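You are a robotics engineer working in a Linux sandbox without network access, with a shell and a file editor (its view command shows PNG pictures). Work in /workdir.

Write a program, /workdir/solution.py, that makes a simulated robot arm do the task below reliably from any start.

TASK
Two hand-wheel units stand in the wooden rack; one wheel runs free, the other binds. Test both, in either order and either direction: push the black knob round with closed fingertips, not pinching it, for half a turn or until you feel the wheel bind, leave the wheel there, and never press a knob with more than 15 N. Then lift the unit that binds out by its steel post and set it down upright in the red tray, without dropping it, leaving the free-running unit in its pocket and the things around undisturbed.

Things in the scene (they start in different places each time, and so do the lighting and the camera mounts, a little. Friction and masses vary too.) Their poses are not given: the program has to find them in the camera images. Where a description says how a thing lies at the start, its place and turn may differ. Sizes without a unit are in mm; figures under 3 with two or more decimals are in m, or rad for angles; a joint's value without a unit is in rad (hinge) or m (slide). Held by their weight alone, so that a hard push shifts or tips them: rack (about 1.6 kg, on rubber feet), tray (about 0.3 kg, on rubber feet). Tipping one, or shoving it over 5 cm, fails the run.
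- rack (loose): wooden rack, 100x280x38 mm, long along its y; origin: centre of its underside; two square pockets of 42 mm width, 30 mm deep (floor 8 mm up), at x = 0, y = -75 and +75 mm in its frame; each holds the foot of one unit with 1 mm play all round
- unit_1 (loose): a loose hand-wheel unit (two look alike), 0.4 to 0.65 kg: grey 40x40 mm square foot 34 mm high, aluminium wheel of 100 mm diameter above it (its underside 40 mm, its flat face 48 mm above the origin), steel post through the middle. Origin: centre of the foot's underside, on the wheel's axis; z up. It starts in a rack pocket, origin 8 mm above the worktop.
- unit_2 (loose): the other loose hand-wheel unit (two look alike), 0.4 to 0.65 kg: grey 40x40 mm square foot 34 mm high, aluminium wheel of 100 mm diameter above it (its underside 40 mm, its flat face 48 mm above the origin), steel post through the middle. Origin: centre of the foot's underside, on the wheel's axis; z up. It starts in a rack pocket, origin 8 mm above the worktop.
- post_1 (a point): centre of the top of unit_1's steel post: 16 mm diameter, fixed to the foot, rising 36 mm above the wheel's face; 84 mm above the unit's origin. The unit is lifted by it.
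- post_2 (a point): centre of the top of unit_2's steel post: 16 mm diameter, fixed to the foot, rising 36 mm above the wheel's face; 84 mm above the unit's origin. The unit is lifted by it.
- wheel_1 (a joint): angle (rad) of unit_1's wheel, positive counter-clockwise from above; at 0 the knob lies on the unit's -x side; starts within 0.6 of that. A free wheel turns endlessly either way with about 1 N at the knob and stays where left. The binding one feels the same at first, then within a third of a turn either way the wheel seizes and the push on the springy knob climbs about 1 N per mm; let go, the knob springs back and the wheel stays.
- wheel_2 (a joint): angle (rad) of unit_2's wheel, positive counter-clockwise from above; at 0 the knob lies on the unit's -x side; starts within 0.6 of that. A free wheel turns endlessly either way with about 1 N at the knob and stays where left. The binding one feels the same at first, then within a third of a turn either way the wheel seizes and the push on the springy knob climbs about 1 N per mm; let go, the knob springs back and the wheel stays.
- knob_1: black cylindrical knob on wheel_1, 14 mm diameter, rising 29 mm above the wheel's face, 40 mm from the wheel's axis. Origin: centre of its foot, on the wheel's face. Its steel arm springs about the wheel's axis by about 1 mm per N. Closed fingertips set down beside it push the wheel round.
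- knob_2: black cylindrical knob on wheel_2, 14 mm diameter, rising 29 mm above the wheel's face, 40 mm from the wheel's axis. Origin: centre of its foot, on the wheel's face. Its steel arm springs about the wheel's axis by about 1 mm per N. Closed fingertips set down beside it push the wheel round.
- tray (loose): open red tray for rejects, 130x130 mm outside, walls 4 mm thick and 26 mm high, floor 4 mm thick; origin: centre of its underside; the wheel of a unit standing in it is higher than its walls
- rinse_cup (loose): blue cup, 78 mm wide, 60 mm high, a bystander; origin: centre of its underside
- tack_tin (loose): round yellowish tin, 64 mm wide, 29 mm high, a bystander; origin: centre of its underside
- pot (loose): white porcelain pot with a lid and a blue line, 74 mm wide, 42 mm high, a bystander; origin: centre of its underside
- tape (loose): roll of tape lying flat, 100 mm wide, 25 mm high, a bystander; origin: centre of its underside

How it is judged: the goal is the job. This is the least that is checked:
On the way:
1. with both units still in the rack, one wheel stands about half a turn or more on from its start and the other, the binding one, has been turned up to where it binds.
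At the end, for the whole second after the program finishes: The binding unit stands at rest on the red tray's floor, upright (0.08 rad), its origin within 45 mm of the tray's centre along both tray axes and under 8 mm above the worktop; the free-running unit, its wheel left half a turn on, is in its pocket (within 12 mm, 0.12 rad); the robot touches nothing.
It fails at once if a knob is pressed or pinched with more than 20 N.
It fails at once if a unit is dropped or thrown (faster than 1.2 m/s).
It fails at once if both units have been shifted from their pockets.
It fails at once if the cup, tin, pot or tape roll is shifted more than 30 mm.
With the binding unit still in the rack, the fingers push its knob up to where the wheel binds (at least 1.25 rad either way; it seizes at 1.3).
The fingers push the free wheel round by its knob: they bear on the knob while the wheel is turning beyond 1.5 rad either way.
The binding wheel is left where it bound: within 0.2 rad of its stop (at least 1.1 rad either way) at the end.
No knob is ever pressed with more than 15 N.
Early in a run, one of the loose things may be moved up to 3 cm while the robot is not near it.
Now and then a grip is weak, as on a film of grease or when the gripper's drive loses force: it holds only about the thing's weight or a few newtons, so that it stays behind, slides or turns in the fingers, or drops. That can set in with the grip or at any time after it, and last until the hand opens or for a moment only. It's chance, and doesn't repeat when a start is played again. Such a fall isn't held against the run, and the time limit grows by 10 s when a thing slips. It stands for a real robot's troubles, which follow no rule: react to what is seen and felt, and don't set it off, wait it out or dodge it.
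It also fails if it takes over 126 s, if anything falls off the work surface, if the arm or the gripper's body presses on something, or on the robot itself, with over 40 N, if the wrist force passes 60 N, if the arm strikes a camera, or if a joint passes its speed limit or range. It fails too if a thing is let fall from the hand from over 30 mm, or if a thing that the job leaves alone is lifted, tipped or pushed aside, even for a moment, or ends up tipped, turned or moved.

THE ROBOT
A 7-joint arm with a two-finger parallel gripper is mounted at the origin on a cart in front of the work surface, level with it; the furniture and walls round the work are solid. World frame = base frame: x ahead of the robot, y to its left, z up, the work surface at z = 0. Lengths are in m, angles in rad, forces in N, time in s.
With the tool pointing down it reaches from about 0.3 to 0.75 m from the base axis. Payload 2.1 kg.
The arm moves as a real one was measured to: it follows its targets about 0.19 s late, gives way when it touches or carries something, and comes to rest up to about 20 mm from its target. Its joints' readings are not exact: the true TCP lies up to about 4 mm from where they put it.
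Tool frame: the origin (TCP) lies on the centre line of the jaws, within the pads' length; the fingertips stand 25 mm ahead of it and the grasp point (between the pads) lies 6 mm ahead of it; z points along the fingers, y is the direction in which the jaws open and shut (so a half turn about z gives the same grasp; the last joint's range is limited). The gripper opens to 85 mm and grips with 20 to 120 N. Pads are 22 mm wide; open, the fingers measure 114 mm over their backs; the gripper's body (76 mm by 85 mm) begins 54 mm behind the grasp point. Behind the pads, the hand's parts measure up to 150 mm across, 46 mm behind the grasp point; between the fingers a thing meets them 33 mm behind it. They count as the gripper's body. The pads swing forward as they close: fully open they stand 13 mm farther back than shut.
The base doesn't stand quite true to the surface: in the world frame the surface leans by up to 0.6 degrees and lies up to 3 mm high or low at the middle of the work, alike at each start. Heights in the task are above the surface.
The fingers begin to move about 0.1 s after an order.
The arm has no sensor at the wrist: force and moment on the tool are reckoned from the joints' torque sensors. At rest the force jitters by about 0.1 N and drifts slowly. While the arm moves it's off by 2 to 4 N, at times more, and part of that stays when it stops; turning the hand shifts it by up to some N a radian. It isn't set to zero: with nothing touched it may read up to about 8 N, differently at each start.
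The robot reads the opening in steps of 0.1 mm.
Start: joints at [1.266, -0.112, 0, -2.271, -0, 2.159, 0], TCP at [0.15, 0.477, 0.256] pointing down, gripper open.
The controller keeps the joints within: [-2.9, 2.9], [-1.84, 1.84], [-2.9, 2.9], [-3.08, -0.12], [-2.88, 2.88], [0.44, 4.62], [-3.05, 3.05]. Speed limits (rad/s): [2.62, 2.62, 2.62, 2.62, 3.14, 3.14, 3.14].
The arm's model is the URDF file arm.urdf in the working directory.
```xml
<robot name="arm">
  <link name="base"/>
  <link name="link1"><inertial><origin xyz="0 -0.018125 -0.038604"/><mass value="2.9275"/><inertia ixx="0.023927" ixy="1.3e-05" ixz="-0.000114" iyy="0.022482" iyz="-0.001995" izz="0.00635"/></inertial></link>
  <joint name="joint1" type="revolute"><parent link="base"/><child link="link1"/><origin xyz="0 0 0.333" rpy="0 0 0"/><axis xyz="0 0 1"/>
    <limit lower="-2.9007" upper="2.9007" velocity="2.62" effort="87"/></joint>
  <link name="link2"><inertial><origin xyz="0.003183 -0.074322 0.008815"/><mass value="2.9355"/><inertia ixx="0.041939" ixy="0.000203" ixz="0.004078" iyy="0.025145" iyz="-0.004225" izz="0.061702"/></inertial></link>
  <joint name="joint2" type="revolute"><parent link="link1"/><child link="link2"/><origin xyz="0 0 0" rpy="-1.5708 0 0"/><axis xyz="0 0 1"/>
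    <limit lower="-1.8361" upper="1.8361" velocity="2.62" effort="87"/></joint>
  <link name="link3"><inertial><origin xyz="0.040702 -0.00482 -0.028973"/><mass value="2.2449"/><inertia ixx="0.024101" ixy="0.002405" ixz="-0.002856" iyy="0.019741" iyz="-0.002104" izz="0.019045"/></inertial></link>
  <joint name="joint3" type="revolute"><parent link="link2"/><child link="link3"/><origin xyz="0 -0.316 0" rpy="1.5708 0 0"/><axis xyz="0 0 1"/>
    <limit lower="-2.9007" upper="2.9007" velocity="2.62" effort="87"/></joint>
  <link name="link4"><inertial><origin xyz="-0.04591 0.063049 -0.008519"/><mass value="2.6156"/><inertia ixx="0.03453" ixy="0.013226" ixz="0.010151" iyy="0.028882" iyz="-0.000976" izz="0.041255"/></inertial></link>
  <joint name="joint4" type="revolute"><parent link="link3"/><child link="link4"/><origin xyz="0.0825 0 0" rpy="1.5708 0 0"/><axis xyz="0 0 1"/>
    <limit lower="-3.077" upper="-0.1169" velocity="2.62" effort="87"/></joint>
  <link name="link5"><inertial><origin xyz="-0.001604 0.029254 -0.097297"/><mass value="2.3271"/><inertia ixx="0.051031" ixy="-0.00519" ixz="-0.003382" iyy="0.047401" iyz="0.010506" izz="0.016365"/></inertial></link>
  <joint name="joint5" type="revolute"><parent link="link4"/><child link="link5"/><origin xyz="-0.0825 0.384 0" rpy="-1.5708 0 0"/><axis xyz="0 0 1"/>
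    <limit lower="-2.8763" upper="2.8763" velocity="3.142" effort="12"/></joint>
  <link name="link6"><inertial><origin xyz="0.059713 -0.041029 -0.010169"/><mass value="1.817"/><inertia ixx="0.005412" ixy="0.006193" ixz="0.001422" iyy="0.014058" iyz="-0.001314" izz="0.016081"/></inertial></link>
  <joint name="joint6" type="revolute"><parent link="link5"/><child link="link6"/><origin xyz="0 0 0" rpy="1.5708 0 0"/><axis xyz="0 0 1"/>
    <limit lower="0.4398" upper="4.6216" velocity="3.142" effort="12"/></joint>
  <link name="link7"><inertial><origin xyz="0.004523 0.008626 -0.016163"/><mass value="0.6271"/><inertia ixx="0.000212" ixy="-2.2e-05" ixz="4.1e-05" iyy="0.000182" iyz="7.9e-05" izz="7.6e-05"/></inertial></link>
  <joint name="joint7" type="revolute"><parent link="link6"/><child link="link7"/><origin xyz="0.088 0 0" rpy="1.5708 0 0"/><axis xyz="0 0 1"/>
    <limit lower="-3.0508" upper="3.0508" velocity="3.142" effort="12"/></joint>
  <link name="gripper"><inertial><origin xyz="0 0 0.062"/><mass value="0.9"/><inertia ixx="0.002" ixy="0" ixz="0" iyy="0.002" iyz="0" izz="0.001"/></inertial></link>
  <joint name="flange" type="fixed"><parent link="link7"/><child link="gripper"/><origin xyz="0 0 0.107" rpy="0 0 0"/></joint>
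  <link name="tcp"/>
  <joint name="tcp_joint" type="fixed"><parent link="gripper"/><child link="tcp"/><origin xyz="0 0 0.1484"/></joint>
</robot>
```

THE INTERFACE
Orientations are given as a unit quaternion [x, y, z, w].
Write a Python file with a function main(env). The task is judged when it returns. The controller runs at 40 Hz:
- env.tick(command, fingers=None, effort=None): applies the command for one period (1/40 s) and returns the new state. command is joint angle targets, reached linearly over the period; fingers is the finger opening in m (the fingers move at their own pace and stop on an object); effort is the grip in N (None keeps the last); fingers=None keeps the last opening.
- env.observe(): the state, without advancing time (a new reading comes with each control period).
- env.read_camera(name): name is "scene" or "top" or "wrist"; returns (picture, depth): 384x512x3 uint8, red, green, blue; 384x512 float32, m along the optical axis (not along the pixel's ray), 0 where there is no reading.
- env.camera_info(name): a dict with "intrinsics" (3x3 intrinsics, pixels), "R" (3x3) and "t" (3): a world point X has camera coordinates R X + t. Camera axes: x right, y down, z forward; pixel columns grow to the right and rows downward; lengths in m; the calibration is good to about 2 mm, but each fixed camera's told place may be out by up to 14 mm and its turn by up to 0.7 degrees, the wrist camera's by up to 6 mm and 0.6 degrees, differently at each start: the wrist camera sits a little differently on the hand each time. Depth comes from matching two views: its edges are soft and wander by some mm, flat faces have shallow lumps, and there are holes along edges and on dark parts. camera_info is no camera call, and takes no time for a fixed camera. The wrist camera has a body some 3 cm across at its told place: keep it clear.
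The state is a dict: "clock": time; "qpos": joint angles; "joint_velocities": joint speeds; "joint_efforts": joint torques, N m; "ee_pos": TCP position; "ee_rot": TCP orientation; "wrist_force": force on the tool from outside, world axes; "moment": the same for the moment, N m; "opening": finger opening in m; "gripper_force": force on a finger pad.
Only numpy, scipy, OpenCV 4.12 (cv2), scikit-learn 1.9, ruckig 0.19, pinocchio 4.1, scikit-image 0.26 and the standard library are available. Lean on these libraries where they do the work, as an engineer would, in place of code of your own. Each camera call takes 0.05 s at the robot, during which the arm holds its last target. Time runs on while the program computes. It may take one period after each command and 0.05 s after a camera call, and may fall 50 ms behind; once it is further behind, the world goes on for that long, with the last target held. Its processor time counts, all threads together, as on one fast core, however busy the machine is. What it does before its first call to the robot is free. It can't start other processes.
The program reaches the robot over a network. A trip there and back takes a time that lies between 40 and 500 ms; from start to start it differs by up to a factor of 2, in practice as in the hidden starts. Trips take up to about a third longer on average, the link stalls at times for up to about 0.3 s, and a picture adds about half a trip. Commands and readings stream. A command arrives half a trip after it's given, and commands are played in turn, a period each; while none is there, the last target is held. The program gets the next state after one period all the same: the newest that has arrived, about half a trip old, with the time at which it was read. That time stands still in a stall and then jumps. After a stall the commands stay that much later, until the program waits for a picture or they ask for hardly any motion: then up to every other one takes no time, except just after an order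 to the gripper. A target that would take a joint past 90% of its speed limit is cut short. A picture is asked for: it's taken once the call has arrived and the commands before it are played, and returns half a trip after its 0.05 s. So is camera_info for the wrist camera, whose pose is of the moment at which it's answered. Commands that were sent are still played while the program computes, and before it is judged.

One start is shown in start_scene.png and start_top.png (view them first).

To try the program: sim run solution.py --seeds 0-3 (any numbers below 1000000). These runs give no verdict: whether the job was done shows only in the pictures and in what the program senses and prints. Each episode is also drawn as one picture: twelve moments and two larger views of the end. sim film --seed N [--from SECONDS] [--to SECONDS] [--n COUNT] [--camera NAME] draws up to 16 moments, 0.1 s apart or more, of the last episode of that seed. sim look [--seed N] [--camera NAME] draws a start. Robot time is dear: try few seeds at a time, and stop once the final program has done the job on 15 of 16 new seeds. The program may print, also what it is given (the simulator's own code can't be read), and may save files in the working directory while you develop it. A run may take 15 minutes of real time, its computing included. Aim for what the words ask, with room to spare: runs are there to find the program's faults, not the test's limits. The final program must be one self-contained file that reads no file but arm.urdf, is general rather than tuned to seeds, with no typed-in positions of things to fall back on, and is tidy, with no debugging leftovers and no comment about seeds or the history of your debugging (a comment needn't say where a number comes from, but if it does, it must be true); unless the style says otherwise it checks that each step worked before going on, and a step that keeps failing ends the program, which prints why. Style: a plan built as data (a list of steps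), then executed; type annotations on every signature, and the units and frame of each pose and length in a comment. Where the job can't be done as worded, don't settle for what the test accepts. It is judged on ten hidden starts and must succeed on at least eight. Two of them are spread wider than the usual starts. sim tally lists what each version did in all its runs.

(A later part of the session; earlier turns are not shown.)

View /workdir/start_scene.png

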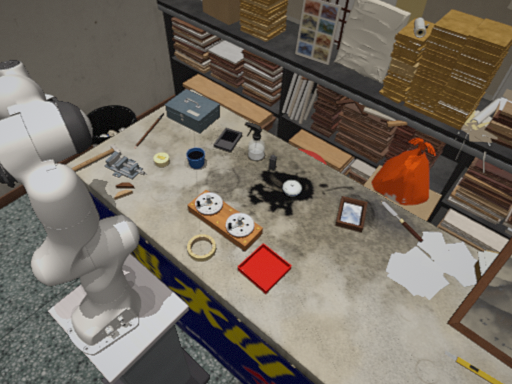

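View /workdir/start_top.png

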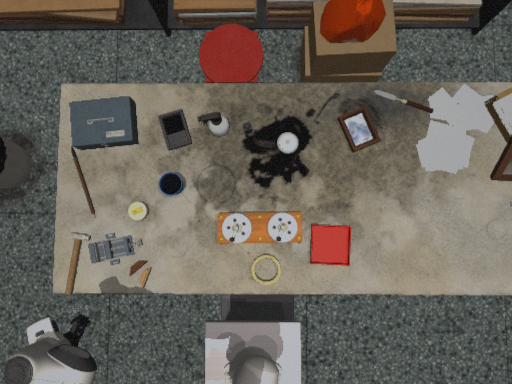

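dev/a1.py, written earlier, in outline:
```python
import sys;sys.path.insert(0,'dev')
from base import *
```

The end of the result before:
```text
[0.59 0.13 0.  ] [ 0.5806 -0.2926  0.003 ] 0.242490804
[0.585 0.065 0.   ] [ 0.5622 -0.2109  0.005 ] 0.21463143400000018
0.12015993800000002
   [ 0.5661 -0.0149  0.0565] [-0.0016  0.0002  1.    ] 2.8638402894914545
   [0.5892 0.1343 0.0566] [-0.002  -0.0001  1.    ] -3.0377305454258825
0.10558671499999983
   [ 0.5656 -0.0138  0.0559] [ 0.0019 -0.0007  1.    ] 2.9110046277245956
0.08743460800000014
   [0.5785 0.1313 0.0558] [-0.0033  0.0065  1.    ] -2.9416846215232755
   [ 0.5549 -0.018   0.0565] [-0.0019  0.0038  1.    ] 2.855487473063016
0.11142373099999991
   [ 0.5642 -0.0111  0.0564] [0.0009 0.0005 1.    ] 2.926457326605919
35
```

```bash
cd /workdir; cat > dev/run.sh <<'E'
cd /workdir; cat solution.py dev/wrap.py $2 > dev/logged.py; sim run dev/logged.py --seeds $1
E
cat > dev/pl.py <<'E'
import sys;sys.path.insert(0,'dev')
from a1 import *
log,pics=pickle.load(open(f'dev/logs/{sys.argv[1]}.pkl','rb'))
a,b=(int(sys.argv[2]),int(sys.argv[3])) if len(sys.argv)>2 else (0,len(log));log=log[a:b]
X=np.array([l[1] for l in log]);g=lambda k:np.array([l[3][k] for l in log]);P=g('ee_pos');R=Ro.from_quat(g('ee_rot')).as_matrix()
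E=[]
for i in range(len(P)):
    d=P[i]-X[max(0,i-45):i+1,:3];E.append(d[np.argmin(np.linalg.norm(d,axis=1))])
F=g('wrist_force')
plot([('xyz',np.c_[X[:,0]-.4,X[:,1:3]]),('z',np.clip(np.c_[X[:,2],P[:,2]],0,.16)),('cross err mm',np.clip(np.array(E)*1e3,-10,10)),('trim',np.array([l[4] for l in log])*1e3),('F',F),('F tool',np.einsum('nij,ni->nj',R,F)),('open,gf',np.c_[g('opening')*1e3,g('gripper_force')]),('tilt',np.clip(R[:,:2,2],-.05,.05))],'pics/p.png',W=1800,H=160)
E
bash dev/run.sh 2; python dev/pl.py 0
```

View /workdir/pics/p.png

```text
seed 2: ran (93.48 s, 0.76 s of it while the program computed)
  peaks (forces smoothed over 0.04 s; joint_speed as a share of its limit): {'wrist_N': 7.52, 'joint_speed': 0.49}
  printed:
      0.3 s  locate rack and tray
      0.3 s  calibrate the wrist camera
      4.4 s  locate the wheels
      6.1 s  test the left wheel
      from 0.23 to 3.43 rad; push rose -0.1 N; knob sprang back 2.0 mm
     33.5 s  test the right wheel
      from 0.12 to 1.30 rad; push rose 4.2 N; knob sprang back 11.6 mm
     56.9 s  choose the reject
     56.9 s  map the way to the tray
     61.7 s  grasp
     78.4 s  lift
     82.0 s  carry
     85.1 s  set down
     89.9 s  check the result
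      foot [-5.6 -2.1 -0.3] mm from the centre of the tray's floor; tilt 0.004 rad
     91.7 s  done
    log 0 trip 0.325
seed 2 drawn, picture: /workdir/pics/film_5_2.png
1 run
```

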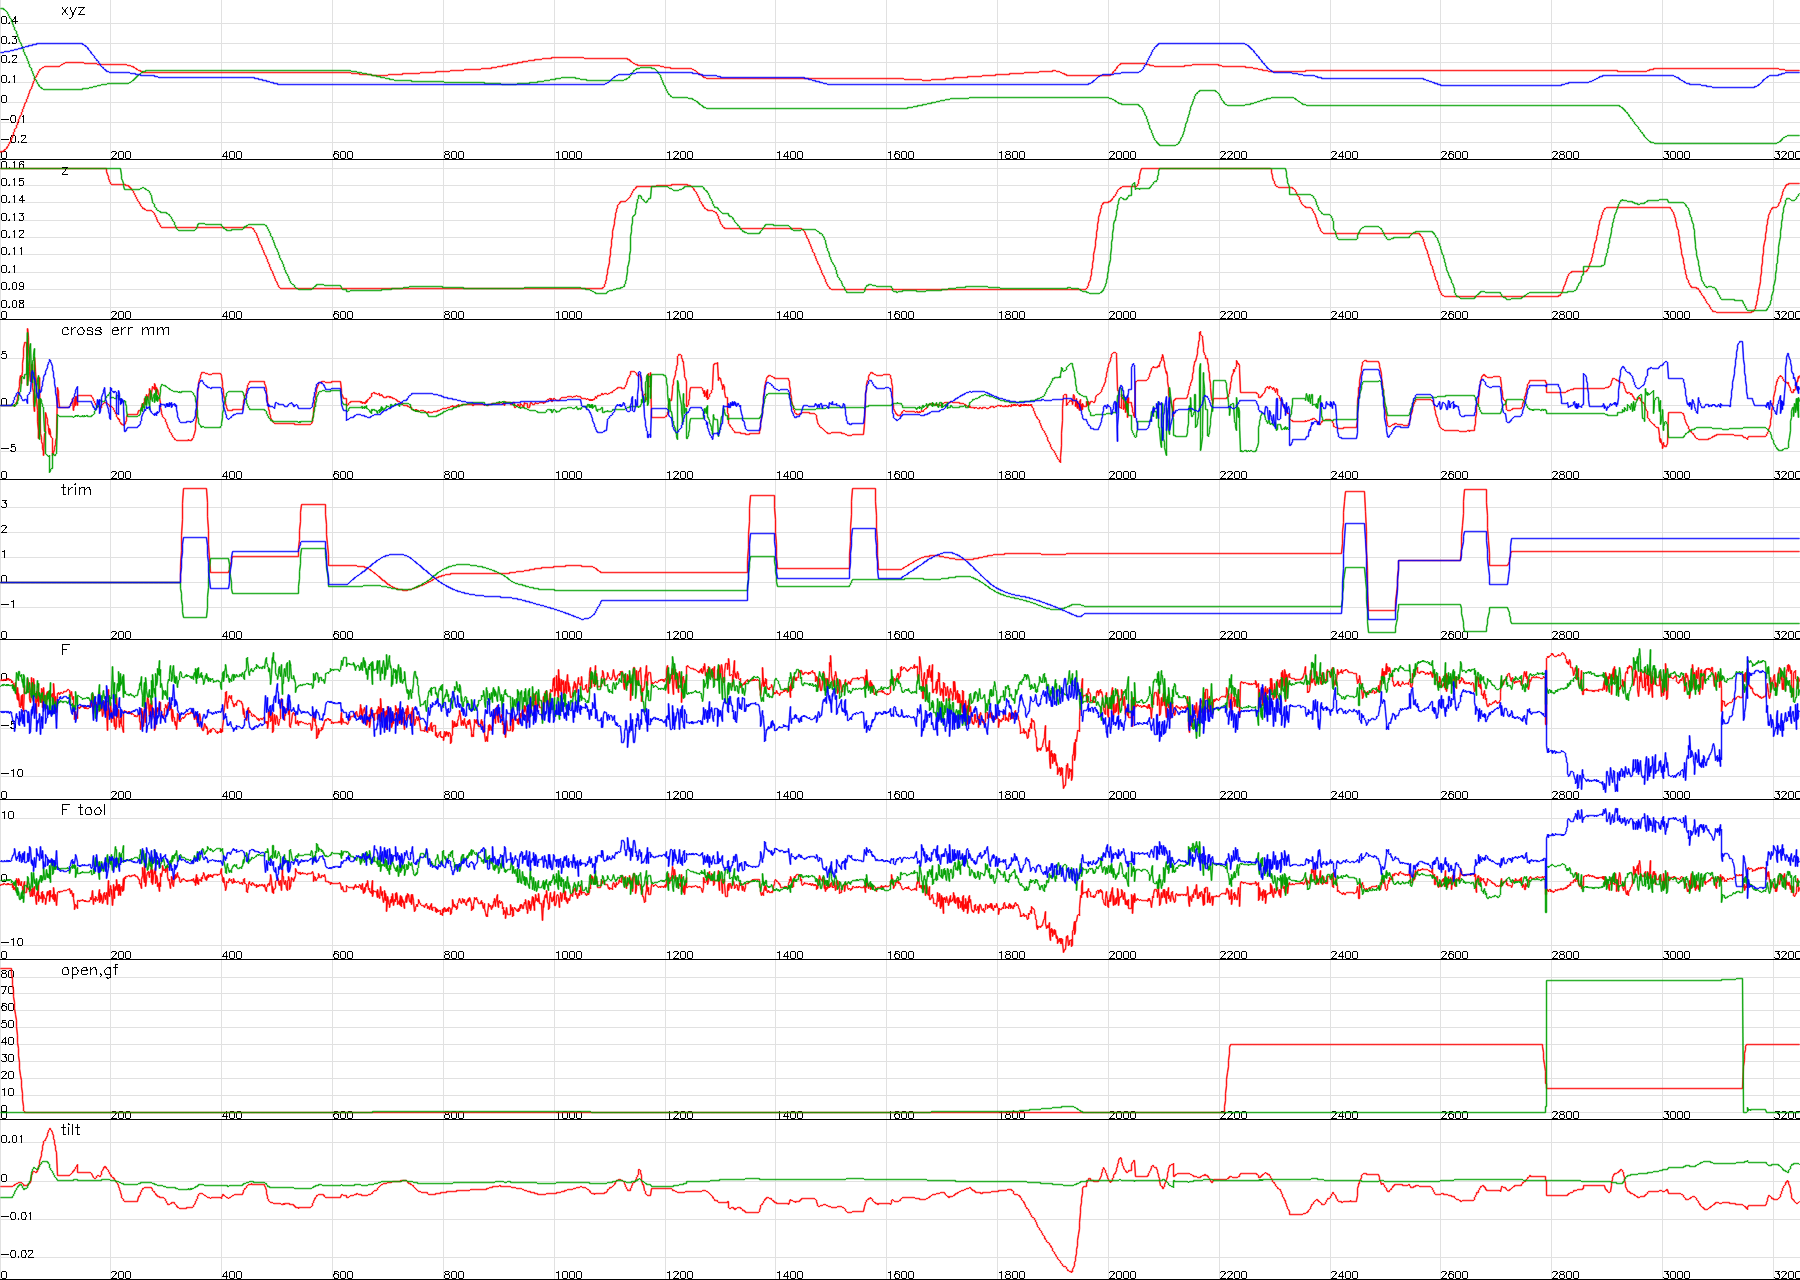

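```bash
cd /workdir; python dev/pl.py 0 1550 2000; python - <<'E'
import pickle,numpy as np
log,_=pickle.load(open('dev/logs/0.pkl','rb'))
print([round(l[3]['gripper_force'],2) for l in log[600:1130:10]])
print([round(l[3]['gripper_force'],2) for l in log[1800:1980:4]])
print([(round(l[3]['gripper_force'],1),l[3]['opening']) for l in log[2755:2800:3]])
E
```

View /workdir/pics/p.png

View /workdir/pics/film_5_2.png

```text
[0.0, 0.0, 0.0, 0.0, 0.0, 0.0, 0.0, 0.0, 0.31, 0.29, 0.29, 0.29, 0.28, 0.27, 0.29, 0.38, 0.39, 0.41, 0.4, 0.39, 0.37, 0.36, 0.35, 0.33, 0.33, 0.32, 0.31, 0.31, 0.33, 0.33, 0.34, 0.36, 0.37, 0.34, 0.33, 0.31, 0.31, 0.29, 0.29, 0.32, 0.33, 0.34, 0.35, 0.36, 0.36, 0.32, 0.32, 0.0, 0.0, 0.0, 0.0, 0.0, 0.0]
[0.4, 0.39, 0.39, 0.38, 0.37, 0.37, 0.36, 0.6, 0.49, 0.54, 0.7, 0.81, 0.9, 1.04, 1.14, 1.26, 1.34, 1.44, 1.61, 1.72, 1.81, 1.9, 2.07, 2.18, 2.29, 2.47, 2.61, 2.76, 2.88, 3.0, 3.12, 3.15, 3.28, 3.36, 3.08, 2.65, 1.82, 0.94, 0.14, 0.0, 0.0, 0.0, 0.0, 0.0, 0.0]
[(0.0, 0.03996), (0.0, 0.03996), (0.0, 0.03996), (0.0, 0.03996), (0.0, 0.03996), (0.0, 0.03996), (0.0, 0.03996), (0.0, 0.03996), (0.0, 0.03996), (0.0, 0.03996), (0.0, 0.035298), (0.0, 0.024198), (78.0, 0.013875), (78.0, 0.013875), (78.0, 0.013875)]
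```

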